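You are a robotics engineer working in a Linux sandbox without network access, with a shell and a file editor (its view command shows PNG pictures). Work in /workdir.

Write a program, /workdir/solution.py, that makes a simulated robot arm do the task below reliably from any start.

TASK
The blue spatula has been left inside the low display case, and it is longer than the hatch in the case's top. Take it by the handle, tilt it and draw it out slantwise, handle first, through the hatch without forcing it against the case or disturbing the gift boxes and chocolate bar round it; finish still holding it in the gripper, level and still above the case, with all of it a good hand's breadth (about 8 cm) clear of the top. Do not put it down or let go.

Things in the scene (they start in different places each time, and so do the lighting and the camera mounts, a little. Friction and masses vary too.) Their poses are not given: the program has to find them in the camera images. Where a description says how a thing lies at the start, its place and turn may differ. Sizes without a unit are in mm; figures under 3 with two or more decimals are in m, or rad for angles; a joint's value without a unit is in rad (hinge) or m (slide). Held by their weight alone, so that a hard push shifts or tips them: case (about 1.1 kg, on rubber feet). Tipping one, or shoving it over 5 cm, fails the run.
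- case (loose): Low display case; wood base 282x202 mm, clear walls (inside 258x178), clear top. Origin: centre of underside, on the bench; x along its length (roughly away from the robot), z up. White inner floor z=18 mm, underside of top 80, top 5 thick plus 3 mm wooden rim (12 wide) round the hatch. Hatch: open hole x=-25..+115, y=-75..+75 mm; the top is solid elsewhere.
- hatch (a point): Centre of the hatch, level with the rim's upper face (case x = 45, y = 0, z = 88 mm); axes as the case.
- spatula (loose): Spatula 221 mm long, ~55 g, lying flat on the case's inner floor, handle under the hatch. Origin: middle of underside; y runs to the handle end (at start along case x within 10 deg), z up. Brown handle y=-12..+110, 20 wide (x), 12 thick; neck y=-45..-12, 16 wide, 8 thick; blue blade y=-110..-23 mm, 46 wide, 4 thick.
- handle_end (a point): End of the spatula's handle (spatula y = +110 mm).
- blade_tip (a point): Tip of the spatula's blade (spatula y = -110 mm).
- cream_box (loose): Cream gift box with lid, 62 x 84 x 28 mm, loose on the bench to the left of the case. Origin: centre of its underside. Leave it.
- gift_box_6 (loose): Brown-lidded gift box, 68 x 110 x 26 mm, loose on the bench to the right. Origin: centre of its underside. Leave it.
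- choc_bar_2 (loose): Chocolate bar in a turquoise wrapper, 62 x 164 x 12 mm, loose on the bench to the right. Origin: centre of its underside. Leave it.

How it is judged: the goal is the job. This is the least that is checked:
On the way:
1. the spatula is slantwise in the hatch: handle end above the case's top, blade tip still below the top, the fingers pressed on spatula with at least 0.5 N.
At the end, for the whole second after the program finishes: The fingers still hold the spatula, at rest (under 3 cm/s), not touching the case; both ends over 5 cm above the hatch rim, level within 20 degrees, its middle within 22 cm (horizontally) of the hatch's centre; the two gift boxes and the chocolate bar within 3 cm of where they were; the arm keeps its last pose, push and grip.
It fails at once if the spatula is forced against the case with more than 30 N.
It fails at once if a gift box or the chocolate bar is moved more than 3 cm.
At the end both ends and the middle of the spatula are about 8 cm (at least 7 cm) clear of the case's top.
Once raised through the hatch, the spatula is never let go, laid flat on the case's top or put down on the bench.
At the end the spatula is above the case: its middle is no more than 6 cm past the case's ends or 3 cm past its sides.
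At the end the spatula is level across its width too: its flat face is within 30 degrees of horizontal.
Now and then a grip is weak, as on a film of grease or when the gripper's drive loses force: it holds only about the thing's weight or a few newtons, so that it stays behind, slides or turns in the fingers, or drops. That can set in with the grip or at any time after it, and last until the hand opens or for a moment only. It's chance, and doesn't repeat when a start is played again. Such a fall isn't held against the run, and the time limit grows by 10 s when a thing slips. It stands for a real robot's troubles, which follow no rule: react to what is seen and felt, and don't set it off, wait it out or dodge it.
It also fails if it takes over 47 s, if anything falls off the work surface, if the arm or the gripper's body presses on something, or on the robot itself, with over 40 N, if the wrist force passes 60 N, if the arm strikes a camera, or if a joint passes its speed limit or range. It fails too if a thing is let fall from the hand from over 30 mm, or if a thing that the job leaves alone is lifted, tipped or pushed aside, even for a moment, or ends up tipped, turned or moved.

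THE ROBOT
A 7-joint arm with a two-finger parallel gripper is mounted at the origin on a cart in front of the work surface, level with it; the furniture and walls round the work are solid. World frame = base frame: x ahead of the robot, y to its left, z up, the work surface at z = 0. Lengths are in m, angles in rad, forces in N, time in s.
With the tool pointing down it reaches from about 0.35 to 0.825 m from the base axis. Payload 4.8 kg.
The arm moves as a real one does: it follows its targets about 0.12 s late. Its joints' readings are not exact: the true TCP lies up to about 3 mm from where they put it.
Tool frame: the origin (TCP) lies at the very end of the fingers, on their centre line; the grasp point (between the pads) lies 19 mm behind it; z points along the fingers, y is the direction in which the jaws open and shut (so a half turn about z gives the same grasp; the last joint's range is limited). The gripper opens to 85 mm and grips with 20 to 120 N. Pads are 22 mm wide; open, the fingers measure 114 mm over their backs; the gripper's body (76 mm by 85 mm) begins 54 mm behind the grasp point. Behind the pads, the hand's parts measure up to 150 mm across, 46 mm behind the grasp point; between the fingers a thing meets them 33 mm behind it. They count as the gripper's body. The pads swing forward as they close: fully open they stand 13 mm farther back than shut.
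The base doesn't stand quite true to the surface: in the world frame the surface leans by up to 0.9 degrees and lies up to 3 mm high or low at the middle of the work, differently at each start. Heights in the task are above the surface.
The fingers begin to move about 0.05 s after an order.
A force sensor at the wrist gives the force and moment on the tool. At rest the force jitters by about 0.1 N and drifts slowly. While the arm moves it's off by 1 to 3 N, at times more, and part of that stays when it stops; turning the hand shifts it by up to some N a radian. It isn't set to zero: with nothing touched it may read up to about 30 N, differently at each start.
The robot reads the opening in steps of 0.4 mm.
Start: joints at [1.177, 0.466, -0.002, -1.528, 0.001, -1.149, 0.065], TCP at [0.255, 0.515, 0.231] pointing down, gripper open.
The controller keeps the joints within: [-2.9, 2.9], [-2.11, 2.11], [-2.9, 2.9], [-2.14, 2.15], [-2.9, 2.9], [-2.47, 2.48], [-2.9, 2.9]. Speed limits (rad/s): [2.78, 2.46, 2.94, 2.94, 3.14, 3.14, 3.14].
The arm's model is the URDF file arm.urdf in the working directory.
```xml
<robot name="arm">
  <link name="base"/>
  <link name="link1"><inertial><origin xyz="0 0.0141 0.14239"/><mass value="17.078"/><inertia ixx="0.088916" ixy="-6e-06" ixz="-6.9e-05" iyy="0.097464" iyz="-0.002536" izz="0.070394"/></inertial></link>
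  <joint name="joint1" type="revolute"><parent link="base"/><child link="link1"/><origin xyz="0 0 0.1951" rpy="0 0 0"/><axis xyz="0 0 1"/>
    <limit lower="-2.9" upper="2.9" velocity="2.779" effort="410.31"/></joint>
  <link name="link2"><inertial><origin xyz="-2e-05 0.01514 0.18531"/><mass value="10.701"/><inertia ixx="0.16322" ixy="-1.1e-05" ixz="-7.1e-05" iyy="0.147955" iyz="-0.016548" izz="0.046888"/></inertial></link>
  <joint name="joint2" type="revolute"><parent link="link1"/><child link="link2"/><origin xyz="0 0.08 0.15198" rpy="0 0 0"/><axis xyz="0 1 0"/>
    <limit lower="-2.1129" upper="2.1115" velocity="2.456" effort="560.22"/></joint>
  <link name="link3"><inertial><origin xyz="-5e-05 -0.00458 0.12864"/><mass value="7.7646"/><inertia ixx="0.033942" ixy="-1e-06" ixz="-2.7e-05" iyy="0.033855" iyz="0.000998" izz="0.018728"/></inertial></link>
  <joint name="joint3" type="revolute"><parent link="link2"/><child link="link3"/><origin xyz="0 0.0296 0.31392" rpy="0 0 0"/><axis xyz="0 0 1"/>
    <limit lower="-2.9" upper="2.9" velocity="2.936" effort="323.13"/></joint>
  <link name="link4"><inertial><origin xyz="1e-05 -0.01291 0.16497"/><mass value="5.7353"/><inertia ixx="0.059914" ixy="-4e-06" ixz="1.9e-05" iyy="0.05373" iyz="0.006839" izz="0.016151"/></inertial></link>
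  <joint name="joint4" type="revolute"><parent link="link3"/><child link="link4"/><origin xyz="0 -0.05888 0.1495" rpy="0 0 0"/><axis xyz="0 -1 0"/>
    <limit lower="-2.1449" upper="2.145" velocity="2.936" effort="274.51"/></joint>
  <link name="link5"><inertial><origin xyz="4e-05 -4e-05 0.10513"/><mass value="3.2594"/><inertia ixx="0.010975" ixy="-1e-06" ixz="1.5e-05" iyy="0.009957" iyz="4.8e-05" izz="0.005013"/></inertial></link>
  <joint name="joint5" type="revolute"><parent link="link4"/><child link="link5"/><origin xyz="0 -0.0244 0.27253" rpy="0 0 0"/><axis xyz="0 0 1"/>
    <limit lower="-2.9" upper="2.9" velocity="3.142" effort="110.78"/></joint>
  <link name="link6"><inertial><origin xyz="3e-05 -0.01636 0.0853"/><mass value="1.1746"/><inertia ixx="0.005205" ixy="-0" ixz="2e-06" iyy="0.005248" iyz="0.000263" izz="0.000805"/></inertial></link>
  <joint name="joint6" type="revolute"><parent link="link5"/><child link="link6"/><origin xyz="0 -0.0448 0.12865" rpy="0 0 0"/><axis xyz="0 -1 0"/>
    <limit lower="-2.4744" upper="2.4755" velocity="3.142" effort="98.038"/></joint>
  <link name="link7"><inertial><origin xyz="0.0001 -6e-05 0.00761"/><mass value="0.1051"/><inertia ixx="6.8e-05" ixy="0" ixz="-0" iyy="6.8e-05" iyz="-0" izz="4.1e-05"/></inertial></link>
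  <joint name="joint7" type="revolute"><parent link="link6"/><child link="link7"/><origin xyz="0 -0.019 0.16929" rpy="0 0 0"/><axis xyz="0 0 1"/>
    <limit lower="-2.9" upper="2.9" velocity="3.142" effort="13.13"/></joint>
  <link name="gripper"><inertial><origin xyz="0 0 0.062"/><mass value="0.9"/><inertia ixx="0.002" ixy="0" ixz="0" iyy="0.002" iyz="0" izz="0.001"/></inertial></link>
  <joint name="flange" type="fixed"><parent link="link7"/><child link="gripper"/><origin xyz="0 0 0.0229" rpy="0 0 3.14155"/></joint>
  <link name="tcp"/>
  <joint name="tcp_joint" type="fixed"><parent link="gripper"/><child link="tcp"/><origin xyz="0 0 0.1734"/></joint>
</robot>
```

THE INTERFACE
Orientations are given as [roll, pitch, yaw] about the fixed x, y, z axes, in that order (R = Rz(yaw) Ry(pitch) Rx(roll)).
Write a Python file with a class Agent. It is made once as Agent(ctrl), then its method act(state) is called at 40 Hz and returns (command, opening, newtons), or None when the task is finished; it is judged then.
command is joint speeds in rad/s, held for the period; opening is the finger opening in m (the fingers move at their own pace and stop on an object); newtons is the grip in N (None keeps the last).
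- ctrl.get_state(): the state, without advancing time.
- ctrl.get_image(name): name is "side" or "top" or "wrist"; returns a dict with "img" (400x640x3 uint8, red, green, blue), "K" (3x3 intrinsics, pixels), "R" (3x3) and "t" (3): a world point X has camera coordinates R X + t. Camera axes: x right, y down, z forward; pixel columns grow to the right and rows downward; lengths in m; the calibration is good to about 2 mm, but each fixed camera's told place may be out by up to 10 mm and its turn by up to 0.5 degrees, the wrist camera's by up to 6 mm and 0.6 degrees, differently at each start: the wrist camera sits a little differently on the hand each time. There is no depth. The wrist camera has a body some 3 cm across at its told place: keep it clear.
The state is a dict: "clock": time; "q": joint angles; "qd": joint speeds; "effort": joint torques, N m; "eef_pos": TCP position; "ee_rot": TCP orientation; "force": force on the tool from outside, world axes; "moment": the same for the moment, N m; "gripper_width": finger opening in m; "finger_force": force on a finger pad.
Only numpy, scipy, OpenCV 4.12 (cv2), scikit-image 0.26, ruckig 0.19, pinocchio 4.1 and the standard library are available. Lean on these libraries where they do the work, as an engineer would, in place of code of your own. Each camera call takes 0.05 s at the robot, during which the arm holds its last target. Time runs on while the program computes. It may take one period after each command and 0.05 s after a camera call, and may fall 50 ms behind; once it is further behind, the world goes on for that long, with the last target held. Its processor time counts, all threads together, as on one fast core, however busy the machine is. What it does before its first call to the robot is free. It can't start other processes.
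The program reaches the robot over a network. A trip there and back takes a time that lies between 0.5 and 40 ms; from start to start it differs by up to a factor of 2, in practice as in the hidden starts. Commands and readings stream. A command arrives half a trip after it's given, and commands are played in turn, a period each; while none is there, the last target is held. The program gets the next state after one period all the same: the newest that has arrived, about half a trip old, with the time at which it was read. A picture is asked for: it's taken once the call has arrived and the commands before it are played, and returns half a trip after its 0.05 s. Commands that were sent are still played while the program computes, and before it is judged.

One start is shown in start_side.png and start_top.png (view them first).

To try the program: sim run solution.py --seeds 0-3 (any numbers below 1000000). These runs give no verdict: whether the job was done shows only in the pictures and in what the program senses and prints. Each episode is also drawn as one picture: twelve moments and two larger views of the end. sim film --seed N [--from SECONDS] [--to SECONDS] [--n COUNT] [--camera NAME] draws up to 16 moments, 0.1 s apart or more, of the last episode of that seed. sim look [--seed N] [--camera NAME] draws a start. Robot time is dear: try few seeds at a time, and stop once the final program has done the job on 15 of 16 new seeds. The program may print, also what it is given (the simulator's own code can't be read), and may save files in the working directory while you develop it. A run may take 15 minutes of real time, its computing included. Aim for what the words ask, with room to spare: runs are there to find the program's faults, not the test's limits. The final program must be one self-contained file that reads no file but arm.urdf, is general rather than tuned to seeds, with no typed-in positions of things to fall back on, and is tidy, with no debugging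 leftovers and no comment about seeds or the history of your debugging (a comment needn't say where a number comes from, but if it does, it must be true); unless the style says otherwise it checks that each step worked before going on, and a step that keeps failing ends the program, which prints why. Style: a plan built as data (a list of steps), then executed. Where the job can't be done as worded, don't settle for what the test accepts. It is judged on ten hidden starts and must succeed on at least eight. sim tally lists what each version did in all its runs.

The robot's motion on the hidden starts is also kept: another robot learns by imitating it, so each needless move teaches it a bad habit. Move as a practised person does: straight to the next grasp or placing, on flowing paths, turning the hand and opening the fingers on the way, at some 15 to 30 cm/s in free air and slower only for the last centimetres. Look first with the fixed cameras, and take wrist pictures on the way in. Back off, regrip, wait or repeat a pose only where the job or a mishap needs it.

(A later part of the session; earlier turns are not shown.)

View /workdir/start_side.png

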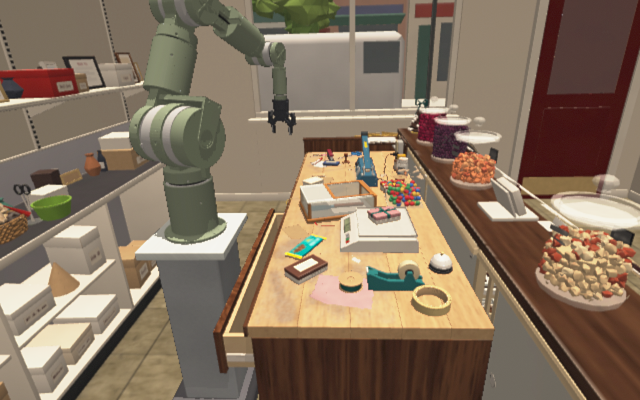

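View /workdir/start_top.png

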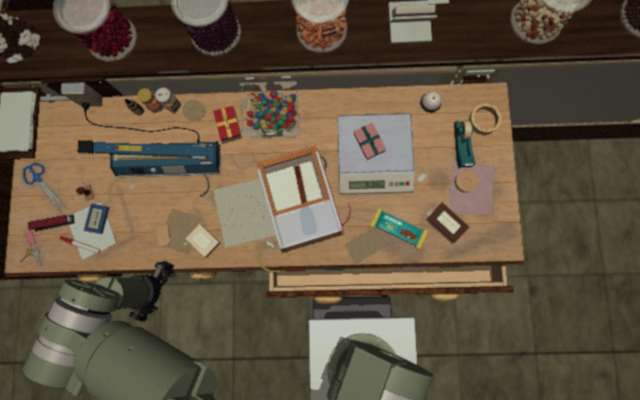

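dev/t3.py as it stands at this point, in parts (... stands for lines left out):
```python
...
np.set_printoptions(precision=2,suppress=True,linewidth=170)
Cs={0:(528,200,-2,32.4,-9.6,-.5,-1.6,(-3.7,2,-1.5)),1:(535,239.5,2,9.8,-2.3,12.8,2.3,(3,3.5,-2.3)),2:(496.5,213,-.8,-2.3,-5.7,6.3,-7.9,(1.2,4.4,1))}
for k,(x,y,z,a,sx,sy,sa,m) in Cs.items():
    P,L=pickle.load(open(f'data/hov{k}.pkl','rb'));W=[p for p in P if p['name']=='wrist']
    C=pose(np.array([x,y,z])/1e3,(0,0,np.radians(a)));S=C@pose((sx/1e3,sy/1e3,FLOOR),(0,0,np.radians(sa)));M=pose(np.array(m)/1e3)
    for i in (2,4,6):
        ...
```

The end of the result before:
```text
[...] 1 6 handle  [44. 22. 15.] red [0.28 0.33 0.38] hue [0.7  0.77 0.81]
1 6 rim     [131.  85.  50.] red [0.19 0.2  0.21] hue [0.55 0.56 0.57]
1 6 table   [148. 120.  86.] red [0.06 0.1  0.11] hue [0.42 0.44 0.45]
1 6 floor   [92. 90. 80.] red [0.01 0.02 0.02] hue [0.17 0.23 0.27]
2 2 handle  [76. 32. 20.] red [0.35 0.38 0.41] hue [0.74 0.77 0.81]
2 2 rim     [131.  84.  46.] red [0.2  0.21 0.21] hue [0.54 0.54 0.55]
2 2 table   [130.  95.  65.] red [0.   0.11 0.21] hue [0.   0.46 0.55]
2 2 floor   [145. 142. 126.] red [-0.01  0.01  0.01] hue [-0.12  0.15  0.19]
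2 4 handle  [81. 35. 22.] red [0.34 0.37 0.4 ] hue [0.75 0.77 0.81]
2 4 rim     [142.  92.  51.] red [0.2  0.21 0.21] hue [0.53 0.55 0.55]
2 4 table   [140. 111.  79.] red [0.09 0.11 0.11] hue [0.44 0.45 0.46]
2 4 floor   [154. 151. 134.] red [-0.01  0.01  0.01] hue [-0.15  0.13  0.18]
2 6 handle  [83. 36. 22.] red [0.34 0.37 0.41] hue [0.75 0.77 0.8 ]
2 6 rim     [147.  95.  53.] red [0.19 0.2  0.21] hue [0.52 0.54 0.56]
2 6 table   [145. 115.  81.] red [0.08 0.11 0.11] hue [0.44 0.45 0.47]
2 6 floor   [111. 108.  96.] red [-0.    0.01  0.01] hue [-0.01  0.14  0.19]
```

```bash
cd /workdir; cat > solution.py <<'E'
"""Draw the spatula slantwise out of the display case and hold it level above it.

The top camera finds the case. Wrist pictures taken on the way in give the poses of the case
and the spatula, and of the wrist camera itself from where it sees the fingertips. The job is a
list of steps (see "the plan"); a step that goes wrong raises a Mishap naming the steps to follow.
"""
from collections import deque
from dataclasses import dataclass
from functools import cached_property, partial
from itertools import combinations, product

import cv2
import numpy as np
import pinocchio as pin
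from numpy.linalg import inv, norm
from scipy.spatial.transform import Rotation

cv2.setNumThreads(1)

# ------------------------------------------------------------------ geometry
# Poses are 4x4 matrices. The case's frame is the task's. The spatula's frame has its origin in
# the middle of the underside, x towards the handle's end and z up.
FLOOR, LID, RIM_FOOT, RIM = 0.018, 0.080, 0.085, 0.088
HATCH_NEAR, HATCH_FAR, HATCH_SIDE, RIM_WIDTH = -0.025, 0.115, 0.075, 0.012
HATCH_MID = (HATCH_NEAR + HATCH_FAR) / 2
CASE_END, CASE_SIDE, INNER_END, INNER_SIDE = 0.141, 0.101, 0.129, 0.089
CASE_BOXES = np.array([                                      # lowest and highest corners
    [(-CASE_END, -CASE_SIDE, LID), (HATCH_NEAR, CASE_SIDE, RIM)],
    [(HATCH_FAR, -CASE_SIDE, LID), (CASE_END, CASE_SIDE, RIM)],
    [(-CASE_END, HATCH_SIDE, LID), (CASE_END, CASE_SIDE, RIM)],
    [(-CASE_END, -CASE_SIDE, LID), (CASE_END, -HATCH_SIDE, RIM)],
    [(-CASE_END, -CASE_SIDE, 0), (-INNER_END, CASE_SIDE, LID)],
    [(INNER_END, -CASE_SIDE, 0), (CASE_END, CASE_SIDE, LID)],
    [(-CASE_END, INNER_SIDE, 0), (CASE_END, CASE_SIDE, LID)],
    [(-CASE_END, -CASE_SIDE, 0), (CASE_END, -INNER_SIDE, LID)]])
HALF_LENGTH = 0.110
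ENDS = np.array([(-HALF_LENGTH, 0, 0), (HALF_LENGTH, 0, 0)])  # blade tip, handle end
HANDLE = np.array([(-0.012, -0.010, 0), (HALF_LENGTH, 0.010, 0.012)])
BLADE = np.array([(-HALF_LENGTH, -0.022, 0), (-0.042, 0.022, 0.004)])
PAD_HALF = 0.011

# ------------------------------------------------------------------ settings
PERIOD = 1 / 40
TIME_LIMIT = 46.0
OPENING, GRIP_FORCE = 0.042, 60.0    # half open, so that the knuckles fit through the hatch
EMPTY_WIDTH, WEAK_FORCE = 0.008, 10.0
CONTACT_FORCE = 9.0
BALANCE = 0.018                      # the place on the handle to take, close to the balance point
TIP_GAP = 0.003                      # fingertips above the spatula's underside
END_HEIGHT = RIM + 0.093
# The way out from under the top: the blade tip's x and z in the case, and the tilt in degrees.
SLANT = [(-0.113, 0.030, 15), (-0.091, 0.031, 21), (-0.058, 0.038, 30), (-0.008, 0.068, 32)]
TRIES = 4


def pose(xyz=(0, 0, 0), rpy=(0, 0, 0)):
    return pin.SE3(pin.rpy.rpyToMatrix(*map(float, rpy)), np.array(xyz, float)).homogeneous


def poses(rows):
    """A stack of poses from rows of x, y, z, roll, pitch, yaw."""
    T = np.tile(np.eye(4), (len(rows), 1, 1))
    T[:, :3, :3] = Rotation.from_euler("xyz", rows[:, 3:]).as_matrix()
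    T[:, :3, 3] = rows[:, :3]
    return T


def apply(T, points):
    """Points moved by one pose, or by each of a stack of poses."""
    return np.asarray(points) @ np.swapaxes(T[..., :3, :3], -1, -2) + T[..., None, :3, 3]


def grid(*axes):
    return np.stack(np.meshgrid(*axes, indexing="ij"), -1).reshape(-1, len(axes))


def heading(T):
    return np.arctan2(T[1, 0], T[0, 0])


def tilt(T):
    """How far the x axis points above the horizontal."""
    return np.arcsin(np.clip(T[2, 0], -1, 1))


def gap(A, B):
    """The distance and the angle between two poses."""
    return norm(A[:3, 3] - B[:3, 3]), norm(pin.log3(A[:3, :3].T @ B[:3, :3]))


def fingertip_z(opening):
    """Tool z of the fingertips: they swing on links and stand 13 mm back when fully open."""
    return np.sqrt(0.0575 ** 2 - (opening / 2 - 0.0057) ** 2) - 0.0572


def finger_parts(opening):
    """The fingers and their links as convex prisms, each a pair of outlines in the tool frame."""
    y, z = opening / 2, fingertip_z(opening)
    finger = [(y, z), (y + 0.008, z), (y + 0.015, z - 0.018), (y + 0.015, z - 0.040), (y, z - 0.040)]
    knuckle = [(y + 0.010, z - 0.038), (y + 0.032, z - 0.047), (max(y + 0.033, 0.066), -0.092),
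               (0.066, -0.110), (0.030, -0.110)]
    link = [(y + 0.001, z - 0.045), (y + 0.014, z - 0.045), (0.022, -0.100), (0.006, -0.100)]
    palm = [(0, -0.087), (0.030, -0.087), (0.043, -0.110), (0, -0.110)]
    return [np.array([[(x, side * b, c) for b, c in shape] for x in (-half, half)])
            for half, shape in ((PAD_HALF, finger), (0.014, knuckle), (0.019, link), (0.023, palm))
            for side in (1, -1)]


def hand_points(opening):
    """Points on the fingers, the gripper's body and the wrist camera, in the tool frame."""
    fingers = [np.linspace(shape, np.roll(shape, 1, axis=0), 6, endpoint=False).reshape(-1, 3)
               for part in finger_parts(opening) for shape in part]
    body = grid((-0.038, 0.038), (-0.043, 0, 0.043), (-0.078, -0.100, -0.125))
    camera = grid((0.065, 0.099), (-0.009, 0.025), (-0.126, -0.160))
    return np.vstack([*fingers, body, camera])


def clearance(points):
    """The least distance from a set of points (or each of a stack) to the case's walls and top."""
    p = points[..., None, :]
    outside = np.maximum(CASE_BOXES[:, 0] - p, p - CASE_BOXES[:, 1])
    return (norm(np.maximum(outside, 0), axis=-1) + np.minimum(outside.max(-1), 0)).min((-1, -2))


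def over_case(points):
    return (abs(points[..., 0]) < CASE_END) & (abs(points[..., 1]) < CASE_SIDE)


def over_hatch(points, margin):
    return ((abs(points[..., 0] - HATCH_MID) < HATCH_FAR - HATCH_MID - margin)
            & (abs(points[..., 1]) < HATCH_SIDE - margin))


# ------------------------------------------------------------------ grasp and route
def choose_grasp(spatula):
    """The tool's pose on the handle: near the balance point, upright, and clear of the case."""
    slope = tilt(spatula)
    leans = np.unique(np.clip(slope * np.array([0, 0.5, 1]), -0.7, 0.7)) if abs(slope) > 0.1 else [0]
    rows = np.array([(x, 0, TIP_GAP + PAD_HALF * abs(np.sin(lean)), np.pi, lean, 0)
                     for x in BALANCE + np.arange(0, 0.075, 0.008) for lean in leans])
    grasps = poses(rows)
    points = hand_points(OPENING)
    room = clearance(apply(spatula @ grasps, points[points[:, 2] < -0.015]))
    merit = np.minimum(room, 0.008) - 0.05 * rows[:, 0] - 0.003 * abs(slope - rows[:, 4])
    best = np.argmax(merit)
    return grasps[best], room[best]


def slanted(tip, slope, yaw):
    """The spatula's pose with its blade tip at a point and its handle raised by an angle."""
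    return pose(tip, (0, -slope, yaw)) @ pose((HALF_LENGTH, 0, 0))


def way_out(spatula):
    """Poses in the case's frame that take the spatula from where it is to above the top, by leg."""
    tip, end = apply(spatula, ENDS)
    slope, yaw = tilt(spatula), heading(spatula)
    legs = {"lift": [], "tilt": [], "draw": [], "rise": []}
    under_top = over_case(tip) and tip[2] < LID and tip[0] < SLANT[-1][0] and abs(yaw) < 1.0
    lift = np.zeros(3)
    if min(tip[2], end[2]) < FLOOR + 0.008 or not under_top:
        lift[2] = 0.009
    if over_case(end) and end[2] < LID:
        lift[0] = np.clip(HATCH_FAR - 0.012 - end[0], -0.015, 0)
    if lift.any():
        spatula = pose(lift) @ spatula
        legs["lift"].append(spatula)
    if under_top:
        for x, z, degrees in SLANT:
            if x > tip[0] + 0.010 or np.radians(degrees) > slope + 0.1:
                y = tip[1] + (x - tip[0]) * np.tan(yaw)
                y = np.clip(y, -0.040, 0.040)
                spatula = slanted((x, y, z), max(np.radians(degrees), slope), yaw)
                legs["tilt" if x == SLANT[0][0] else "draw"].append(spatula)
    else:
        low = apply(spatula, ENDS)[int(slope < 0)]
        if over_case(low) and low[2] < LID:
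            slide = np.arange(0, 0.1, 0.005)[:, None] * spatula[:3, 0] * np.sign(slope)
            spatula = pose(slide[np.argmax(over_hatch(low + slide, 0.012))]) @ spatula
            legs["draw"].append(spatula)
    short = RIM + 0.012 - apply(spatula, ENDS)[:, 2].min()
    if short > 0:
        legs["rise"].append(pose((0, 0, short)) @ spatula)
    return legs


# ------------------------------------------------------------------ colours (ratios ignore shadows)
def warmth(rgb):
    return (rgb[..., 0] - rgb[..., 2]) / (rgb[..., 0] + rgb[..., 2] + 10)


def blueness(rgb):
    return -warmth(rgb)


def redness(rgb):
    return (1.2 * rgb[..., 0] - 2 * rgb[..., 1] + 0.8 * rgb[..., 2]) / (rgb[..., 0] + rgb[..., 1] + 10)


def darkness(rgb):
    return -0.3 * np.log(rgb.mean(-1) + 10)


# ------------------------------------------------------------------ outlines
@dataclass
class Edges:
    """Points on an outline, its direction and the way out there, and the colour inside it."""
    points: np.ndarray
    along: np.ndarray
    outward: np.ndarray
    colour: object


def box_outline(box, eye, axes, spacing, rounding=0.0):
    """Rows of point, direction and way out along a box's silhouette, for edges along some axes."""
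    low, high = box[0] + rounding, box[1] - rounding
    unit, rows = np.eye(3), [np.zeros((0, 3, 3))]
    for axis in axes:
        a, b = (k for k in range(3) if k != axis)
        for i, j in product((0, 1), repeat=2):
            corner = np.zeros(3)
            corner[a], corner[b] = (low, high)[i][a], (low, high)[j][b]
            face_a, face_b = (2 * i - 1) * unit[a], (2 * j - 1) * unit[b]
            sight_a, sight_b = (eye - corner) @ face_a, (eye - corner) @ face_b
            if (sight_a > 0) != (sight_b > 0):
                outward = (abs(sight_b) * face_a + abs(sight_a) * face_b) / np.hypot(sight_a, sight_b)
                count = max(4, int((high[axis] - low[axis]) / spacing))
                places = np.linspace(low[axis], high[axis], count + 2)[1:-1, None]
                points = corner + places * unit[axis] + rounding * outward
                rows.append(np.stack(np.broadcast_arrays(points, unit[axis], outward), axis=1))
    return np.vstack(rows)


def rim_edges(eye):
    near, far, side, width = HATCH_NEAR, HATCH_FAR, HATCH_SIDE, RIM_WIDTH
    bars = [(0, (near, side), (far, side + width)), (0, (near, -side - width), (far, -side)),
            (1, (near - width, -side), (near, side)), (1, (far, -side), (far + width, side))]
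    rows = np.vstack([box_outline(np.array([(*low, RIM_FOOT), (*high, RIM)]), eye, [axis], 0.008)
                      for axis, low, high in bars])
    against_pale = rows[:, 0, 0] < far + width / 2          # beyond the far bar is more wood
    return [Edges(*rows[against_pale].swapaxes(0, 1), warmth)]


def spatula_edges(eye):
    return [Edges(*box_outline(HANDLE, eye, (0, 1, 2), 0.004, 0.003).swapaxes(0, 1), redness),
            Edges(*box_outline(BLADE, eye, (0, 1), 0.008, 0.001).swapaxes(0, 1), blueness)]


def pad_edges(opening, eye):
    """The outline of the two pads' rounded tips from the wrist camera's side, in the tool frame."""
    y, z = opening / 2, fingertip_z(opening)
    lines = [((0.009, y + 0.0007, z), (0.009, y + 0.0017, z), (1, 0, 0)),
             ((0.007, y, z), (-0.007, y, z), (0, -1, 0)),
             ((-PAD_HALF, y, z - 0.005), (-PAD_HALF, y, z - 0.016), (0, -1, 0))]
    rows = np.array([(point, np.subtract(stop, start) / norm(np.subtract(stop, start)), outward)
                     for start, stop, outward in lines for point in np.linspace(start, stop, 6)])
    return [Edges(*np.vstack([rows, rows * (1, -1, 1)]).swapaxes(0, 1), darkness)]


def box_patches(box, counts):
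    """Rows of centre and area vector of small patches covering a box."""
    rows = []
    for a, b in combinations(range(3), 2):
        axis, size = 3 - a - b, (box[1] - box[0]) / counts
        for side in (0, 1):
            places = [box[0, k] + size[k] * (np.arange(counts[k]) + 0.5) for k in range(3)]
            places[axis] = [box[side, axis]]
            area = (2 * side - 1) * size[a] * size[b] * np.eye(3)[axis]
            rows += [(point, area) for point in grid(*places)]
    return np.array(rows)


PATCHES = [box_patches(HANDLE, (10, 3, 1)), box_patches(BLADE, (3, 3, 1))]


# ------------------------------------------------------------------ pictures
def sample(image, pixels, outside=0):
    """An image's values at a two-dimensional array of pixels."""
    return cv2.remap(image, pixels.astype(np.float32), None, cv2.INTER_LINEAR, borderValue=outside)


class Picture:
    def __init__(self, shot):
        self.rgb = cv2.GaussianBlur(shot["img"].astype(np.float32), (3, 3), 0.6)
        self.K = shot["K"]
        self.view = pin.SE3(shot["R"], shot["t"]).homogeneous
        self.hand = np.zeros(self.rgb.shape[:2], np.uint8)

    def pixels(self, points):
        """Pixels of points given in the camera's frame."""
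        return points[..., :2] / np.maximum(points[..., 2:], 0.01) * self.K.diagonal()[:2] + self.K[:2, 2]

    def mask_hand(self, tool_to_camera, opening):
        for part in finger_parts(opening):
            corners = self.pixels(apply(tool_to_camera, part.reshape(-1, 3)))
            cv2.fillConvexPoly(self.hand, cv2.convexHull(corners.astype(np.int32)), 1)
        self.hand = cv2.dilate(self.hand, np.ones((5, 5), np.uint8))

    def shows(self, pixels):
        """Whether each pixel is inside the picture and not behind the hand."""
        return sample(self.hand, pixels, outside=1) == 0

    @cached_property
    def votes(self):
        """Maps for the handle and the blade: +1 where the colour is theirs, else -1, 0 if masked."""
        red, green, blue = cv2.split(self.rgb)
        warm = (red - blue) / (red + blue + 10)
        handle = (warm > 0.2) & (red - green > 0.65 * (red - blue))
        blade = warm < -0.17
        return [cv2.blur(np.where(self.hand, 0, 2 * np.float32(m) - 1), (3, 3)) for m in (handle, blade)]


def seen_past_case(points, eye):
    """Whether each point is in plain sight of the eye, both in the case's frame."""
    share = (RIM - points[..., 2:]) / (eye[2] - points[..., 2:])
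    crossing = points + share * (eye - points)
    return (share[..., 0] < 0) | over_hatch(crossing, 0.004) | ~(over_case(crossing) | over_case(points))


def seen_past_pads(points, eye):
    """Whether each point, in the tool frame, lies on the wrist camera's side of the shut fingers."""
    return points[..., 0] > PAD_HALF + 0.006


def find_case(picture, view, centre, reach, yaws, cell):
    """The case's pose at which the warm rim stands out most from the pale floor and top."""
    half = int(0.12 / cell)
    size = 2 * (half + int(reach / cell)) + 1
    corner = np.array(centre) - size // 2 * cell
    plane = np.array([[0, cell, corner[0]], [cell, 0, corner[1]], [0, 0, RIM], [0, 0, 1]])
    plan = warmth(cv2.warpPerspective(picture.rgb, picture.K @ view[:3] @ plane, (size, size),
                                      flags=cv2.INTER_LINEAR | cv2.WARP_INVERSE_MAP))
    X, Y = np.mgrid[-half:half + 1, -half:half + 1] * cell
    best_score, best = -np.inf, None
    for yaw in yaws:
        x, y = X * np.cos(yaw) + Y * np.sin(yaw), Y * np.cos(yaw) - X * np.sin(yaw)
        out = np.maximum(abs(x) - (HATCH_FAR - HATCH_MID), abs(y) - HATCH_SIDE)
        rim = (out > 0) & (out < RIM_WIDTH)
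        pale = ((out < 0) & (out > -0.025)) | ((abs(x + 0.097) < 0.013) & (abs(y) < HATCH_SIDE))
        kernel = np.float32(rim / rim.sum() - pale / pale.sum())
        _, score, _, (j, i) = cv2.minMaxLoc(cv2.matchTemplate(plan, kernel, cv2.TM_CCORR))
        if score > best_score:
            hatch = corner + (np.array([i, j]) + half) * cell
            best_score, best = score, pose((*hatch, 0), (0, 0, yaw)) @ pose((-HATCH_MID, 0, 0))
    return best, best_score


def support(candidates, views, visible):
    """For each spatula pose, the area it would cover in the right colours less that in wrong ones.

    A view is a picture and the pose that takes the candidates' frame to its camera's.
    """
    total = np.zeros(len(candidates))
    for picture, to_camera in views:
        eye = inv(to_camera)[:3, 3]
        own_eye = np.einsum("nji,nj->ni", candidates[:, :3, :3], eye - candidates[:, :3, 3])
        for patches, votes in zip(PATCHES, picture.votes):
            centres, areas = patches.swapaxes(0, 1)
            points = apply(candidates, centres)
            seen = apply(to_camera, points)
            facing = np.maximum(own_eye @ areas.T - (centres * areas).sum(1), 0)
            covered = facing / np.maximum(seen[..., 2], 0.02) ** 3 * visible(points, eye)
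            total += (covered * sample(votes, picture.pixels(seen))).sum(1)
    return total


def search_anywhere(views):
    """The best supported spatula pose in or round the case, by narrowing random search."""
    random = np.random.default_rng(0)
    picture, to_camera = views[-1]
    v, u = np.nonzero(picture.votes[0] > 0.9)
    if len(u) == 0:
        return None
    count = 12000
    pick, to_case = random.integers(len(u), size=count), inv(to_camera)
    rays = np.c_[u[pick], v[pick], np.ones(count)] @ inv(picture.K).T @ to_case[:3, :3].T
    heights = random.uniform(0.005, 0.15, count)
    rows = np.zeros((count, 6))
    rows[:, :3] = to_case[:3, 3] + rays * ((heights - to_case[2, 3]) / rays[:, 2])[:, None]
    rows[:, 4], rows[:, 5] = random.normal(0, 0.4, count), random.uniform(-np.pi, np.pi, count)
    rows = rows[norm(rows[:, :2] - (HATCH_MID, 0), axis=1) < 0.25]
    if len(rows) == 0:
        return None
    from_handle = pose(-HANDLE.mean(0))
    for spread in np.geomspace(1, 0.1, 10):
        candidates = poses(rows) @ from_handle
        order = np.argsort(-support(candidates, views, seen_past_case))[:60]
        best = candidates[order[0]]
        noise = random.normal(0, spread, (15, len(order), 6)) * (0.015, 0.015, 0.015, 0, 0.2, 0.2)
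        noise[0] = 0
        rows = (rows[order] + noise).reshape(-1, 6)
    return best


# ------------------------------------------------------------------ pose fitting
class Unknown:
    """A pose to be fitted, with its expected value and spreads along and about its own axes."""

    def __init__(self, expected, spread):
        self.T = self.expected = expected
        self.spread = np.array(spread)


def compose(chain):
    T = np.eye(4)
    for link in chain:
        T = T @ (link.T if isinstance(link, Unknown) else link)
    return T


class Sighting:
    """A thing's outline in one picture. The chain of poses leads from the thing to the camera.

    `visible` tells which points are in sight, in the frame that the thing's own pose is given in.
    """

    def __init__(self, picture, chain, model, visible=None):
        self.picture, self.chain, self.model, self.visible = picture, chain, model, visible
        self.points, self.normals, self.found = np.zeros((0, 3)), np.zeros((0, 2)), np.zeros((0, 2))
        self.sought = 0

    def match(self, reach):
        """Find the picture's edge within some pixels of each point of the outline."""
        picture, T = self.picture, compose(self.chain)
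        steps = np.arange(-reach - 3, reach + 4)
        matches, self.sought = [np.zeros((0, 7))], 0
        for edges in self.model(inv(T)[:3, 3]):
            if len(edges.points) == 0:
                continue
            at, ahead, beside = (picture.pixels(apply(T, edges.points + 1e-3 * d))
                                 for d in (0, edges.along, edges.outward))
            normal = (ahead - at)[:, ::-1] * (1, -1)
            normal /= norm(normal, axis=1, keepdims=True) + 1e-9
            normal *= np.sign(((beside - at) * normal).sum(1, keepdims=True))
            line = at[:, None] + steps[:, None] * normal[:, None]
            rgb, shown = sample(picture.rgb, line), picture.shows(line)
            value = cv2.blur(edges.colour(rgb), (3, 1))
            contrast = (value[:, 1:-5] - value[:, 5:-1]) * (shown[:, :-6] & shown[:, 6:])
            in_sight = shown[:, reach] & shown[:, reach + 6]
            if self.visible:
                eye = inv(compose(self.chain[:-1]))[:3, 3]
                in_sight &= self.visible(apply(compose(self.chain[-1:]), edges.points), eye)
            best = np.argmax(contrast * (1 - 0.3 * (steps[3:-3] / reach) ** 2), axis=1)
            # The edge's place to a fraction of a pixel, from how the two colours mix across it.
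            rows = np.arange(len(at))
            across = rgb[rows[:, None], best[:, None] + np.arange(1, 6)]
            span = across[:, 0] - across[:, -1]
            mix = np.einsum("nkc,nc->nk", across - across[:, -1:], span) / ((span ** 2).sum(1)[:, None] + 1)
            offset = best - reach + np.clip(mix, 0, 1).sum(1) - 2.5
            good = in_sight & (contrast[rows, best] > 0.06)
            matches.append(np.c_[edges.points, normal, at + offset[:, None] * normal][good])
            self.sought += in_sight.sum()
        self.points, self.normals, self.found = np.split(np.vstack(matches), [3, 5], axis=1)

    def errors(self):
        at = self.picture.pixels(apply(compose(self.chain), self.points))
        return ((at - self.found) * self.normals).sum(1)

    def slopes(self):
        """For each unknown in the chain, how the errors change as it moves in its own frame."""
        seen = apply(compose(self.chain), self.points)
        push = self.normals * self.picture.K.diagonal()[:2] / seen[:, 2:]
        push = np.c_[push, -(push * seen[:, :2]).sum(1) / seen[:, 2]]
        for i, link in enumerate(self.chain, 1):
            if isinstance(link, Unknown):
                local = push @ compose(self.chain[:i])[:3, :3]
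                yield link, np.c_[local, np.cross(apply(compose(self.chain[i:]), self.points), local)]

    def agreement(self):
        """The share of the outline in sight that lies on edges in the picture."""
        return (abs(self.errors()) < 1.5).sum() / max(self.sought, 16)


def fit(unknowns, fresh, reaches, earlier=()):
    """Robust Gauss-Newton fit of poses to outlines; the fresh ones are matched anew each round."""
    columns = {u: slice(6 * i, 6 * i + 6) for i, u in enumerate(unknowns)}
    weight = np.concatenate([u.spread for u in unknowns]) ** -2.0
    for reach in reaches:
        for sighting in fresh:
            sighting.match(reach)
        for scale in (reach, reach / 2):
            H = np.diag(weight)
            g = weight * np.concatenate([pin.log6(inv(u.expected) @ u.T).vector for u in unknowns])
            for sighting in (*earlier, *fresh):
                error = sighting.errors()
                J = np.zeros((len(error), len(weight)))
                for unknown, slope in sighting.slopes():
                    if unknown in columns:
                        J[:, columns[unknown]] = slope
                weighted = J.T / (1 + (error / scale) ** 2) ** 2
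                H += weighted @ J
                g += weighted @ error
            step = -np.linalg.solve(H, g)
            for unknown, column in columns.items():
                unknown.T = unknown.T @ pin.exp6(step[column]).homogeneous


class Scene:
    """What the pictures have shown: the case in the world, the spatula in the case, and how far
    the wrist camera sits from its told place. Each method says whether it saw what it sought."""
    CASE_SPREAD = (0.05, 0.05, 0.004, 0.01, 0.01, 0.2)

    def __init__(self):
        self.mount = Unknown(np.eye(4), (0.003, 0.003, 0.003, 0.005, 0.005, 0.005))
        self.case = self.spatula = self.told_mount = None
        self.sightings = []

    def survey(self, shot):
        """Find the case in the top camera's picture, anywhere within the arm's reach ahead."""
        picture = Picture(shot)
        case, score = find_case(picture, picture.view, (0.6, 0), 0.45, np.radians(np.arange(-64, 65, 4)), 0.004)
        self.case = Unknown(case, self.CASE_SPREAD)
        return score > 0.12

    def calibrate(self, shot, tool, opening):
        """Place the wrist camera on the hand, from a picture taken at rest."""
        self.told_mount = Picture(shot).view @ tool
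        pads = self.pads_in(shot, opening)
        fit([self.mount], [pads], (14, 8, 4, 3))
        self.sightings = [pads]
        return pads.agreement() > 0.4

    def pads_in(self, shot, opening):
        return Sighting(Picture(shot), [self.mount, self.told_mount], partial(pad_edges, opening))

    def sight(self, shot, opening):
        """A wrist picture with the hand masked, and the rim's outline in it."""
        picture = Picture(shot)
        picture.mask_hand(self.mount.T @ self.told_mount, opening)
        return picture, Sighting(picture, [self.mount, picture.view, self.case], rim_edges)

    def spatula_in(self, picture):
        return Sighting(picture, [self.mount, picture.view, self.case, self.spatula], spatula_edges, seen_past_case)

    def refind_case(self, shot, opening):
        """Find the case afresh in a wrist picture, near where it was last seen."""
        picture, _ = self.sight(shot, opening)
        hatch = apply(self.case.T, [(HATCH_MID, 0, 0)])[0, :2]
        yaws = heading(self.case.T) + np.radians([-5, -2.5, 0, 2.5, 5])
        case, _ = find_case(picture, self.mount.T @ picture.view, hatch, 0.036, yaws, 0.003)
        self.case = Unknown(case, self.CASE_SPREAD)
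        rim = Sighting(picture, [self.mount, picture.view, self.case], rim_edges)
        fit([self.case], [rim], (8, 4))
        return picture, rim

    def locate_on_floor(self, shot, opening):
        """Find the case, and the spatula lying flat on its floor, in one wrist picture."""
        picture, rim = self.refind_case(shot, opening)
        lying = poses(grid(np.linspace(-0.016, 0.016, 5), np.linspace(-0.05, 0.05, 21), [FLOOR],
                           [0], [0], np.radians(np.linspace(-14, 14, 8))))
        scores = support(lying, [(picture, compose(rim.chain))], seen_past_case)
        self.spatula = Unknown(lying[np.argmax(scores)], (0.03, 0.03, 0.0003, 0.003, 0.003, 0.3))
        spatula = self.spatula_in(picture)
        fit([self.spatula], [spatula], (8, 4))
        return self.adjust([rim], [spatula])

    def locate_anywhere(self, shots, opening):
        """Find the case, and the spatula however it lies, in wrist pictures from different places."""
        self.refind_case(shots[-1], opening)
        pictures, rims = zip(*(self.sight(shot, opening) for shot in shots))
        fit([self.case], rims, (5, 3))
        best = search_anywhere([(picture, compose(rim.chain)) for picture, rim in zip(pictures, rims)])
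        if best is None:
            return False
        self.spatula = Unknown(best, (0.02, 0.02, 0.02, 0.03, 0.2, 0.2))
        spatulas = [self.spatula_in(picture) for picture in pictures]
        fit([self.spatula], spatulas, (10, 8, 5, 4))
        self.sightings = [s for s in self.sightings if s.chain[-1] is self.told_mount]
        return self.adjust(rims, spatulas)

    def refine(self, shot, opening):
        """Improve all three poses with a closer wrist picture."""
        picture, rim = self.sight(shot, opening)
        return self.adjust([rim], [self.spatula_in(picture)], [self.pads_in(shot, opening)])

    def adjust(self, rims, spatulas, pads=()):
        fresh = [*rims, *spatulas, *pads]
        fit([self.mount, self.case, self.spatula], fresh, (5, 3), self.sightings)
        self.sightings += fresh
        return all(max(s.agreement() for s in group) > 0.45 for group in (rims, spatulas))

    def in_hand(self, shot, expected):
        """The spatula's pose in the tool frame, or None if its handle is not seen there."""
        picture, to_camera = Picture(shot), self.mount.T @ self.told_mount

        def fitted(guess, reaches):
            held = Unknown(guess, (0.02, 0.002, 0.001, 0.02, 0.3, 0.03))
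            handle = Sighting(picture, [to_camera, held], lambda eye: spatula_edges(eye)[:1], seen_past_pads)
            fit([held], [handle], reaches)
            return handle.agreement(), held.T

        agreement, held = fitted(expected, (8, 5, 3))
        if agreement < 0.8 or gap(held, expected)[1] > 0.05:
            turns = poses(grid([0], [0], [-0.008], [np.pi], np.radians(np.arange(-21, 76, 3)), [0]))
            slides = poses(grid(np.arange(-0.085, 0.025, 0.005), [0], [-0.010], [0], [0], [0]))
            candidates = (turns[:, None] @ slides).reshape(-1, 4, 4)
            best = candidates[np.argmax(support(candidates, [(picture, to_camera)], seen_past_pads))]
            agreement, held = max((agreement, held), fitted(best, (12, 8, 5, 3)), key=lambda pair: pair[0])
        return held if agreement > 0.4 else None


# ------------------------------------------------------------------ the arm
class Arm:
    """A lead pose runs in straight lines from goal to goal; the joints follow its running
    average, which rounds the corners and smooths every start and stop."""
    SMOOTHING = np.hanning(22)[1:-1] / np.hanning(22).sum()
    TURN_RADIUS = 0.2                 # a radian of turn takes as long as this much travel

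    def __init__(self):
        self.model = pin.buildModelFromUrdf("arm.urdf")
        self.data = self.model.createData()
        self.tcp = self.model.getFrameId("tcp")
        self.target = self.lead = self.lead_q = self.recent = None

    def tool(self, q):
        pin.framesForwardKinematics(self.model, self.data, q)
        return self.data.oMf[self.tcp].homogeneous

    def solve(self, goal, q, rounds):
        """Joint angles near q that put the tool at the goal, sparing the upper arm's twist."""
        freedom = np.array([1, 1, 0.05, 1, 1, 1, 1])
        low, high = self.model.lowerPositionLimit + 0.05, self.model.upperPositionLimit - 0.05
        high[3] = -0.3                # the elbow stays bent
        for _ in range(rounds):
            T = self.tool(q)
            error = np.r_[goal[:3, 3] - T[:3, 3], pin.log3(goal[:3, :3] @ T[:3, :3].T)]
            J = pin.computeFrameJacobian(self.model, self.data, q, self.tcp, pin.LOCAL_WORLD_ALIGNED)
            step = freedom * (J.T @ np.linalg.solve(J * freedom @ J.T + 1e-4 * np.eye(6), error))
            q = np.clip(q + step / max(1, abs(step).max() / 0.2), low, high)
        return q

    def reaches(self, goal):
        distance, angle = gap(self.tool(self.solve(goal, self.lead_q, 40)), goal)
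        return distance < 0.001 and angle < 0.01

    def stop_at(self, q):
        """Drop what is left of the motion."""
        self.lead, self.lead_q = self.tool(q), q
        self.recent = deque([q] * len(self.SMOOTHING), len(self.SMOOTHING))
        if self.target is None:
            self.target = q

    def advance(self, goal, speed):
        """Move the lead pose one period towards the goal; say whether it is there."""
        distance, angle = gap(self.lead, goal)
        share = min(1, speed * PERIOD / max(distance, self.TURN_RADIUS * angle, 1e-9))
        turn = pin.log3(self.lead[:3, :3].T @ goal[:3, :3])
        self.lead = pin.SE3(self.lead[:3, :3] @ pin.exp3(share * turn),
                            self.lead[:3, 3] + share * (goal[:3, 3] - self.lead[:3, 3])).homogeneous
        self.lead_q = self.solve(self.lead, self.lead_q, 3)
        return share == 1

    def command(self):
        self.recent.append(self.lead_q)
        speeds = (self.SMOOTHING @ np.array(self.recent) - self.target) / PERIOD
        speeds /= max(1, (abs(speeds) / (0.6 * self.model.velocityLimit)).max())
        self.target = self.target + speeds * PERIOD
        return speeds


# ------------------------------------------------------------------ the plan
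class Step:
    """One of the Agent's actions, by name, with its arguments."""

    def __init__(self, action, **arguments):
        self.action, self.arguments = action, arguments


class Mishap(Exception):
    """A step went wrong. The remedy is the list of steps to go on with; without one, give up."""

    def __init__(self, why, remedy=None):
        super().__init__(why)
        self.remedy = remedy


CARRY = [
    Step("plan_way_out"),
    Step("move", leg="lift", speed=0.06),
    Step("move", leg="tilt", speed=0.09),
    Step("check_hold", after="tilt"),
    Step("move", leg="draw", speed=0.15),
    Step("check_hold", after="draw"),
    Step("move", leg="rise", speed=0.18),
    Step("move", leg="level", speed=0.18),
    Step("settle"),
    Step("check_hold", after="level"),
    Step("check_end"),
]
TAKE = [
    Step("plan_grasp"),
    Step("move", leg="above", speed=0.25),
    Step("look_closer"),
    Step("plan_grasp"),
    Step("tare"),
    Step("move", leg="enter", speed=0.17),
    Step("move", leg="grasp", speed=0.05, may_land=True),
    Step("settle", may_land=True),
    Step("grip"),
    *CARRY,
]
JOB = [
    Step("survey"),
    Step("fingers", opening=OPENING),
    Step("move", leg="approach", speed=0.28),
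    Step("look_on_floor"),
    *TAKE,
]
FIND_AGAIN = [
    Step("fingers", opening=OPENING, wait=True),
    Step("plan_lookout"),
    Step("move", leg="back_off", speed=0.15),
    Step("move", leg="first_view", speed=0.25),
    Step("settle"),
    Step("take_view"),
    Step("move", leg="second_view", speed=0.25),
    Step("settle"),
    Step("take_view"),
    Step("look_anywhere"),
    *TAKE,
]
REGRIP = [
    Step("fingers", opening=OPENING, wait=True),
    Step("grip"),
    *CARRY,
]
SET_DOWN = [
    Step("plan_set_down"),
    Step("move", leg="set_down", speed=0.05, may_land=True),
    Step("settle", may_land=True),
    *FIND_AGAIN,
]


class Agent:
    """Runs the plan. An action that takes time is a generator that yields once a period."""

    def __init__(self, ctrl):
        self.ctrl, self.arm, self.scene = ctrl, Arm(), Scene()
        self.state = None
        self.opening = 0.085
        self.legs = {}                # leg's name -> tool poses in the world
        self.views = []
        self.grasp = None             # the tool in the spatula's frame, as planned
        self.held = None              # the spatula in the tool frame, while it is held
        self.raised = False           # whether the held spatula has come up through the hatch
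        self.forces = deque(maxlen=8)
        self.force_zero = None
        self.running = self.execute(JOB)

    def act(self, state):
        self.state = state
        self.forces.append(state["force"])
        if next(self.running, "finished") == "finished":
            return None
        return self.arm.command(), self.opening, GRIP_FORCE

    def execute(self, plan):
        self.arm.stop_at(np.array(self.state["q"]))
        steps, mishaps = deque(plan), []
        while steps:
            step = steps.popleft()
            try:
                yield from getattr(self, step.action)(**step.arguments) or ()
            except Mishap as mishap:
                mishaps.append(str(mishap))
                self.arm.stop_at(self.arm.target if self.pressure() < CONTACT_FORCE else self.state["q"])
                give_up = mishap.remedy is None or mishaps.count(str(mishap)) > TRIES
                print(f"{self.state['clock']:.1f} s, {step.action}: {mishap}{'; giving up' if give_up else ''}")
                if give_up:
                    yield
                    return
                steps = deque(mishap.remedy)
        print(f"{self.state['clock']:.1f} s: done, the spatula is held level above the case")

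    # ---- sensing
    def tool(self):
        return pose(self.state["eef_pos"], self.state["ee_rot"])

    def held_in_case(self):
        return inv(self.scene.case.T) @ self.tool() @ self.held

    def tare(self):
        self.force_zero = np.mean(self.forces, axis=0)

    def pressure(self):
        return 0.0 if self.force_zero is None else norm(self.state["force"] - self.force_zero)

    def watch(self):
        """The checks made in every period of a motion."""
        if self.state["clock"] > TIME_LIMIT:
            raise Mishap("out of time")
        if self.held is not None:
            if self.state["gripper_width"] < EMPTY_WIDTH:
                raise Mishap("the spatula slid out of the fingers", FIND_AGAIN)
            self.raised |= apply(self.held_in_case(), ENDS)[:, 2].max() > LID
            if self.state["finger_force"] < WEAK_FORCE and not self.raised and self.opening == 0:
                pass
        if self.pressure() > CONTACT_FORCE:
            if self.held is None:
                raise Mishap("the hand touched something", FIND_AGAIN)
            raise Mishap("the spatula touched the case", [Step("ease_off"), *CARRY])

    # ---- looking
    def survey(self):
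        if not self.scene.survey(self.ctrl.get_image("top")):
            raise Mishap("the case is not in the top camera's picture", JOB)
        if not self.scene.calibrate(self.ctrl.get_image("wrist"), self.tool(), self.state["gripper_width"]):
            raise Mishap("the fingertips are not in the wrist camera's picture", JOB)
        goal = self.scene.case.T @ pose((BALANCE, 0, RIM + 0.095), (np.pi, 0, 0))
        back = self.tool()[:3, 3] - goal[:3, 3]
        self.legs["approach"] = [pose(0.06 * back / norm(back)) @ goal]

    def look_on_floor(self):
        if not self.scene.locate_on_floor(self.ctrl.get_image("wrist"), self.state["gripper_width"]):
            raise Mishap("the spatula is not seen on the case's floor", FIND_AGAIN)

    def look_closer(self):
        if not self.scene.refine(self.ctrl.get_image("wrist"), self.state["gripper_width"]):
            raise Mishap("the closer picture does not agree with the earlier ones", FIND_AGAIN)

    def take_view(self):
        self.views = [*self.views[-1:], self.ctrl.get_image("wrist")]

    def look_anywhere(self):
        if not self.scene.locate_anywhere(self.views, self.state["gripper_width"]):
            raise Mishap("the spatula is not seen in or round the case", FIND_AGAIN)

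    def check_hold(self, after):
        """See, at the end of a leg, that the spatula still sits in the fingers as it did."""
        if not self.legs[after]:
            return
        held = self.scene.in_hand(self.ctrl.get_image("wrist"), self.held)
        if held is None:
            if after == "level":
                raise Mishap("the handle is not seen in the fingers", [Step("check_hold", after=after), Step("check_end")])
            return
        distance, angle = gap(held, self.held)
        if distance > 0.007 or angle > np.radians(4):
            self.held = held
            raise Mishap("the spatula slipped in the fingers", CARRY if self.raised else SET_DOWN)

    def check_end(self):
        spatula = self.held_in_case()
        lowest = apply(spatula, ENDS)[:, 2].min()
        if lowest < RIM + 0.08 or spatula[2, 2] < np.cos(np.radians(8)) or not over_case(spatula[:3, 3]):
            raise Mishap("the spatula is not level and clear above the case", CARRY)

    # ---- planning the legs
    def plan_grasp(self):
        case, spatula = self.scene.case.T, self.scene.spatula.T
        self.grasp, room = choose_grasp(spatula)
        goal = case @ spatula @ self.grasp
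        if room < 0.001 or not self.arm.reaches(goal):
            raise Mishap("the hand cannot get at the handle", FIND_AGAIN)
        back = max(0.05, (RIM + 0.030 - goal[2, 3]) / -goal[2, 2])
        self.legs.update(above=[goal @ pose((0, 0, -back))], enter=[goal @ pose((0, 0, -0.012))], grasp=[goal])

    def plan_way_out(self):
        case, spatula = self.scene.case.T, inv(self.scene.case.T) @ self.arm.lead @ self.held
        legs = way_out(spatula)
        # The end pose is over the hatch, unless the spatula sits so askew that the arm cannot
        # hold it level there.
        y = np.clip(spatula[1, 3], -0.03, 0.03)
        ends = (pose((x, y, END_HEIGHT), (0, 0, heading(spatula) + turn))
                for turn in (0, 0.5, -0.5, 1, -1, 1.5, -1.5) for x in (HATCH_MID + 0.015, 0, -0.05))
        end = next((end for end in ends if self.arm.reaches(case @ end @ inv(self.held))), None)
        if end is None:
            raise Mishap("the arm cannot hold the spatula level above the case")
        legs["level"] = [end]
        self.legs.update({name: [case @ T @ inv(self.held) for T in leg] for name, leg in legs.items()})

    def plan_set_down(self):
        lying = self.scene.case.T @ self.scene.spatula.T @ inv(self.held)
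        lying[:3, 3] = self.legs["grasp"][0][:3, 3] + (0, 0, 0.002)
        self.legs["set_down"] = [lying]

    def plan_lookout(self):
        tool, case = self.arm.lead, self.scene.case.T
        back = (RIM + 0.04 - tool[2, 3]) / max(-tool[2, 2], 0.5)
        self.legs["back_off"] = [tool @ pose((0, 0, -back))] if back > 0 else []
        for name, y in (("first_view", 0.045), ("second_view", -0.045)):
            self.legs[name] = [case @ pose((HATCH_MID, y, RIM + 0.14), (np.pi, -0.1, 0))]
        self.force_zero = None

    # ---- moving
    def landed(self):
        """If the fingers have come down on something just short of the goal, stop above it."""
        if self.pressure() < CONTACT_FORCE or gap(self.tool(), self.arm.lead)[0] > 0.012:
            return False
        self.arm.stop_at(self.arm.solve(pose((0, 0, 0.002)) @ self.tool(), self.state["q"], 3))
        return True

    def move(self, leg, speed, may_land=False):
        for goal in self.legs[leg]:
            arrived = False
            while not arrived:
                if may_land and self.landed():
                    yield from self.wait(0.3)
                    return
                self.watch()
                arrived = self.arm.advance(goal, speed)
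                yield

    def settle(self, may_land=False):
        for _ in range(round(1.5 / PERIOD)):
            if may_land and self.landed():
                yield from self.wait(0.3)
                return
            self.watch()
            distance, angle = gap(self.tool(), self.arm.lead)
            if distance < 0.0012 and angle < 0.01:
                return
            yield
        raise Mishap("the arm did not get to its goal", FIND_AGAIN if self.held is None else CARRY)

    def wait(self, seconds):
        yield from range(round(seconds / PERIOD))

    def ease_off(self):
        """Give way to a contact and see how the spatula sits in the fingers now."""
        push = self.state["force"] - self.force_zero
        goal = pose(0.005 * push / norm(push)) @ self.arm.lead
        while not self.arm.advance(goal, 0.05):
            yield
        yield from self.wait(0.5)
        held = self.scene.in_hand(self.ctrl.get_image("wrist"), self.held)
        self.held = self.held if held is None else held

    def fingers(self, opening, wait=False):
        self.opening, self.held = opening, None
        for _ in range(round(0.8 / PERIOD) if wait else 0):
            if abs(self.state["gripper_width"] - opening) < 0.002:
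                return
            yield

    def grip(self):
        self.opening = 0.0
        widths = deque(maxlen=3)
        for _ in range(round(1.0 / PERIOD)):
            yield
            widths.append(self.state["gripper_width"])
            if widths[-1] < EMPTY_WIDTH:
                raise Mishap("the fingers shut on nothing", FIND_AGAIN)
            if len(widths) == 3 and np.ptp(widths) < 0.0005 and self.state["finger_force"] > WEAK_FORCE:
                break
        else:
            raise Mishap("the grip is weak", REGRIP)
        if widths[-1] > 0.026:
            raise Mishap("the fingers shut on something wider than the handle", FIND_AGAIN)
        planned = inv(self.grasp)
        self.held = pose((0, 0, (inv(self.tool()) @ self.legs["grasp"][0])[2, 3])) @ planned
        self.raised = False
        self.tare()
E
cat > dev/tail.py <<'E'

# ======== dev logging
import pickle, os, time
_Base = Agent
def _vec(T): return np.round(np.r_[T[:3,3]*1000,np.degrees(pin.rpy.matrixToRpy(T[:3,:3]))],1).tolist()
class _Ctrl:
    def __init__(s,c,a): s.c,s.a=c,a
    def get_image(s,n):
        p=s.c.get_image(n); s.a.pics.append(dict(p,name=n,st=s.a.state,held=s.a.held,mount=s.a.scene.mount.T,told=s.a.scene.told_mount,case=getattr(s.a.scene.case,'T',None))); return p
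    def get_state(s): return s.c.get_state()
class Agent(_Base):
    def __init__(s,ctrl):
        s.pics=[];s.log=[];s.tag='%d'%(time.time_ns()//1000%10**9)
        super().__init__(_Ctrl(ctrl,s))
        for n in ('locate_on_floor','refine','locate_anywhere','in_hand'):
            def wrap(f,n=n):
                def g(*a):
                    t=time.process_time();r=f(*a);t=time.process_time()-t;sc=s.scene
                    if n=='in_hand': print(' %.2f'%s.state['clock'],n,None if r is None else _vec(inv(a[1])@r),'ff %.0f w %.4f'%(s.state['finger_force'],s.state['gripper_width']),'%.3f'%t)
                    else: print(' %.2f'%s.state['clock'],n,r,'M',_vec(sc.mount.T),'C',_vec(sc.case.T),'S',_vec(sc.spatula.T),[round(float(x.agreement()),2) for x in sc.sightings[-4:]],'%.3f'%t)
                    return r
                return g
            setattr(s.scene,n,wrap(getattr(s.scene,n)))
        s.setup()
    def setup(s): pass
    def fault(s,r): return r
    def act(s,st):
        r=super().act(st)
        s.log.append((st,s.arm.target.copy(),s.held,s.pressure()))
        if r is None:
            print('tag',s.tag,'max pressure %.1f'%max(l[3] for l in s.log), 'grasp',None if s.grasp is None else _vec(s.grasp))
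            pickle.dump((s.pics,s.log,s.scene.case.T),open(f'data/run{s.tag}.pkl','wb'))
            return None
        return s.fault(r)
E
cat > dev/mk.sh <<'E'
cat solution.py dev/tail.py $1 > dev/run.py
E
cat > dev/t4.py <<'E'
import sys,pickle,time; sys.path.insert(0,'.')
from solution import *
np.set_printoptions(precision=1,suppress=True,linewidth=170)
def vec(T): return np.r_[T[:3,3]*1000,np.degrees(pin.rpy.matrixToRpy(T[:3,:3]))]
if __name__=='__main__':
  for k in range(3):
    P,L=pickle.load(open(f'data/hov{k}.pkl','rb'));W=[p for p in P if p['name']=='wrist']
    sc=Scene();print(sc.survey([p for p in P if p['name']=='top'][0]),sc.calibrate(W[0],pose(W[0]['st']['eef_pos'],W[0]['st']['ee_rot']),.0854))
    for f,a in ((sc.locate_on_floor,W[2]),(sc.refine,W[4]),(sc.refine,W[6]),(sc.locate_anywhere,[W[2],W[4]])):
        t=time.process_time();r=f(a,.0421);print(r,vec(sc.mount.T),vec(sc.case.T),vec(sc.spatula.T),vec(sc.case.T@sc.spatula.T)[:3],[round(float(x.agreement()),2) for x in sc.sightings[-3:]],round(time.process_time()-t,3))
  # route clearances
  sp=np.vstack([grid(np.linspace(-.012,.11,40),(-.01,.01),(0,.012)),grid(np.linspace(-.045,-.012,12),(-.008,.008),(0,.008)),grid(np.linspace(-.11,-.023,30),(-.023,.023),(0,.004))])
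  for x,y,a in product((-.014,0,.008),(0,.018),(-10,0,10)):
    S=pose((x,y,FLOOR),(0,0,np.radians(a)));g,room=choose_grasp(S);legs=way_out(S);R=[S]+sum(legs.values(),[])+[pose((.06,y,END_HEIGHT),(0,0,np.radians(a)))]
    o=[]
    for A,B in zip(R,R[1:]):
        A,B=A@g,B@g;w=pin.log3(A[:3,:3].T@B[:3,:3])
        T=np.array([pin.SE3(A[:3,:3]@pin.exp3(u*w),A[:3,3]+u*(B[:3,3]-A[:3,3])).homogeneous for u in np.linspace(0,1,15)])
        o.append((clearance(apply(T@inv(g),sp)).min(),clearance(apply(T,hand_points(.02))).min()))
    print(x,y,a,'gx',round(g[0,3],3),'room %.1f'%(room*1e3),np.array(o).T*1e3 if 0 else np.array(o)[:,0]*1e3,np.array(o)[:,1]*1e3)
E
OMP_NUM_THREADS=1 python3 dev/t4.py
```

```text
True True
True [-4.   1.4 -1.4 -0.1 -0.1 -0.2] [527.2 198.8  -1.   -0.2   0.2  32.3] [-9.9 -2.2 17.9  0.   0.  -1.1] [520.  191.7  16.9] [1.0, 0.88, 0.96] 0.142
True [-3.8  1.  -1.2 -0.3 -0.1 -0.1] [527.5 199.5  -0.4  -0.1   0.2  32.3] [-9.8 -1.6 17.9 -0.   0.  -1.3] [520.1 193.   17.5] [1.0, 0.95, 1.0] 0.031
True [-4.3  0.8 -1.2 -0.3  0.  -0.1] [527.1 200.1  -0.8   0.1   0.3  32.2] [-9.9 -1.7 17.7 -0.   0.  -1.2] [519.8 193.4  16.9] [0.72, 0.94, 1.0] 0.065
True [-3.8  0.9 -1.1 -0.3 -0.2 -0.1] [527.6 199.4  -0.3  -0.2   0.3  32.3] [-9.7 -1.8 16.1 -1.6 -1.2 -1.3] [520.4 192.8  15.9] [1.0, 0.93, 0.95] 3.038
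True True
True [ 1.6  2.4 -2.3 -0.1  0.  -0.4] [532.5 238.6   0.5  -0.4  -0.    9.2] [-2.  12.2 17.8 -0.   0.   2.7] [528.6 250.4  18.3] [1.0, 0.98, 1.0] 0.056
True [ 3.2  1.4 -1.8 -0.5 -0.5 -0.1] [534.8 239.4   2.8  -0.2  -0.4   9.7] [-1.9 12.  17.8  0.   0.1  2.4] [530.8 250.9  20.5] [0.97, 0.93, 1.0] 0.022
True [ 2.8  2.  -1.9 -0.3 -0.3 -0.1] [533.8 240.1   3.    0.2  -0.2   9.7] [-1.9 11.7 17.6  0.1  0.1  2.5] [529.8 251.2  20.7] [0.79, 0.94, 1.0] 0.024
False [ 3.2  1.8 -1.9 -0.3 -0.5 -0.1] [534.2 239.3   3.   -0.1  -0.2   9.7] [181.   42.7 151.3  -5.5  17.6 -71.8] [704.9 311.8 155. ] [0.99, 0.0, 0.16] 2.923
True True
True [ 0.6  2.9  0.7 -0.1  0.1  0.2] [494.2 211.3  -1.5  -0.3  -0.1  -2.6] [-6.   5.8 17.9 -0.   0.1 -8.5] [488.4 217.4  16.3] [1.0, 0.98, 0.83] 0.058
True [ 0.9  1.2  1.5 -0.8  0.1  0.5] [497.5 213.9  -0.2   0.4  -0.9  -2.2] [-6.5  5.  17.9 -0.   0.  -7.8] [490.9 219.   17.7] [0.86, 0.94, 1.0] 0.019
True [ 0.3  2.7  1.  -0.2  0.4  0.6] [495.  215.2   0.1   0.9  -0.3  -2.1] [-6.3  5.1 17.6 -0.1  0.1 -7.9] [488.7 220.2  17.8] [0.75, 0.91, 1.0] 0.021
False [ 1.1  1.7  1.3 -0.6  0.   0.4] [496.7 213.8   0.1   0.5  -0.7  -2.2] [202.3 144.3 104.9  12.9  46.  -13.2] [703.  349.5 108.7] [0.86, 0.0, 0.39] 0.935
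-0.014 0 -10 gx 0.026 room 10.0 [ 2.7  2.7 11.  10.7 12.8 10.9 17.7] [11.  10.6 19.1 36.  48.  51.5 82.4]
-0.014 0 0 gx 0.018 room 10.0 [ 5.   5.  12.3 11.8 15.  14.9 20.8] [10.   7.5 15.9 32.6 49.4 51.1 80.5]
-0.014 0 10 gx 0.026 room 10.0 [ 2.7  2.7 11.  10.7 12.8 10.9 17.7] [11.  10.6 19.1 36.  48.  51.5 82.4]
-0.014 0.018 -10 gx 0.066 room 8.2 [ 2.7  2.7 11.  10.7 12.8 10.9 17.7] [13.1 17.2 34.4 33.9 46.3 69.9 95.9]
-0.014 0.018 0 gx 0.018 room -0.3 [ 5.   5.  12.3 11.8 15.  14.9 20.8] [ 3.9  7.5 15.9 32.3 40.1 51.1 80.5]
-0.014 0.018 10 gx 0.018 room -3.8 [ 2.7  2.7 11.  10.7 12.8 10.9 17.7] [ 2.2  2.8 11.3 27.4 31.7 49.2 79.3]
0 0 -10 gx 0.018 room 11.0 [11.3 10.1 11.  10.7 12.8 10.9 17.7] [11.   7.  11.3 29.5 48.6 50.3 80. ]
0 0 0 gx 0.018 room 12.1 [12.  11.9 12.3 11.8 15.  14.9 20.8] [12.1 10.7 15.9 32.6 49.4 51.1 80.5]
0 0 10 gx 0.018 room 11.0 [11.3 10.1 11.  10.7 12.8 10.9 17.7] [11.   7.  11.3 29.5 48.6 50.3 80. ]
0 0.018 -10 gx 0.066 room 8.2 [11.3  9.7 11.  10.7 12.8 10.9 17.7] [12.1 17.2 34.4 33.9 46.3 69.9 95.9]
0 0.018 0 gx 0.018 room -0.3 [12.  11.9 12.3 11.8 15.  14.9 20.8] [ 3.9  8.  15.9 32.3 40.1 51.1 80.5]
0 0.018 10 gx 0.018 room -3.8 [11.3 10.1 11.  10.7 12.8 10.9 17.7] [ 2.2  4.5 11.3 29.5 34.  50.3 80. ]
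0.008 0 -10 gx 0.018 room 11.4 [10.9 10.1 11.  10.7 12.8 10.9 17.7] [12.5  7.  11.3 29.5 48.6 50.3 80. ]
0.008 0 0 gx 0.018 room 15.9 [11.  11.9 12.3 11.8 15.  14.9 20.8] [16.1 10.7 15.9 32.6 49.4 51.1 80.5]
0.008 0 10 gx 0.018 room 11.4 [10.9 10.1 11.  10.7 12.8 10.9 17.7] [12.5  7.  11.3 29.5 48.6 50.3 80. ]
0.008 0.018 -10 gx 0.066 room 8.2 [10.9  9.7 11.  10.7 12.8 10.9 17.7] [11.  17.2 34.4 33.9 46.3 69.9 95.9]
0.008 0.018 0 gx 0.018 room -0.3 [11.  11.9 12.3 11.8 15.  14.9 20.8] [ 3.9  8.  15.9 32.3 40.1 51.1 80.5]
0.008 0.018 10 gx 0.018 room -3.8 [10.9 10.1 11.  10.7 12.8 10.9 17.7] [ 2.2  4.5 11.3 29.5 35.3 50.3 80. ]
```

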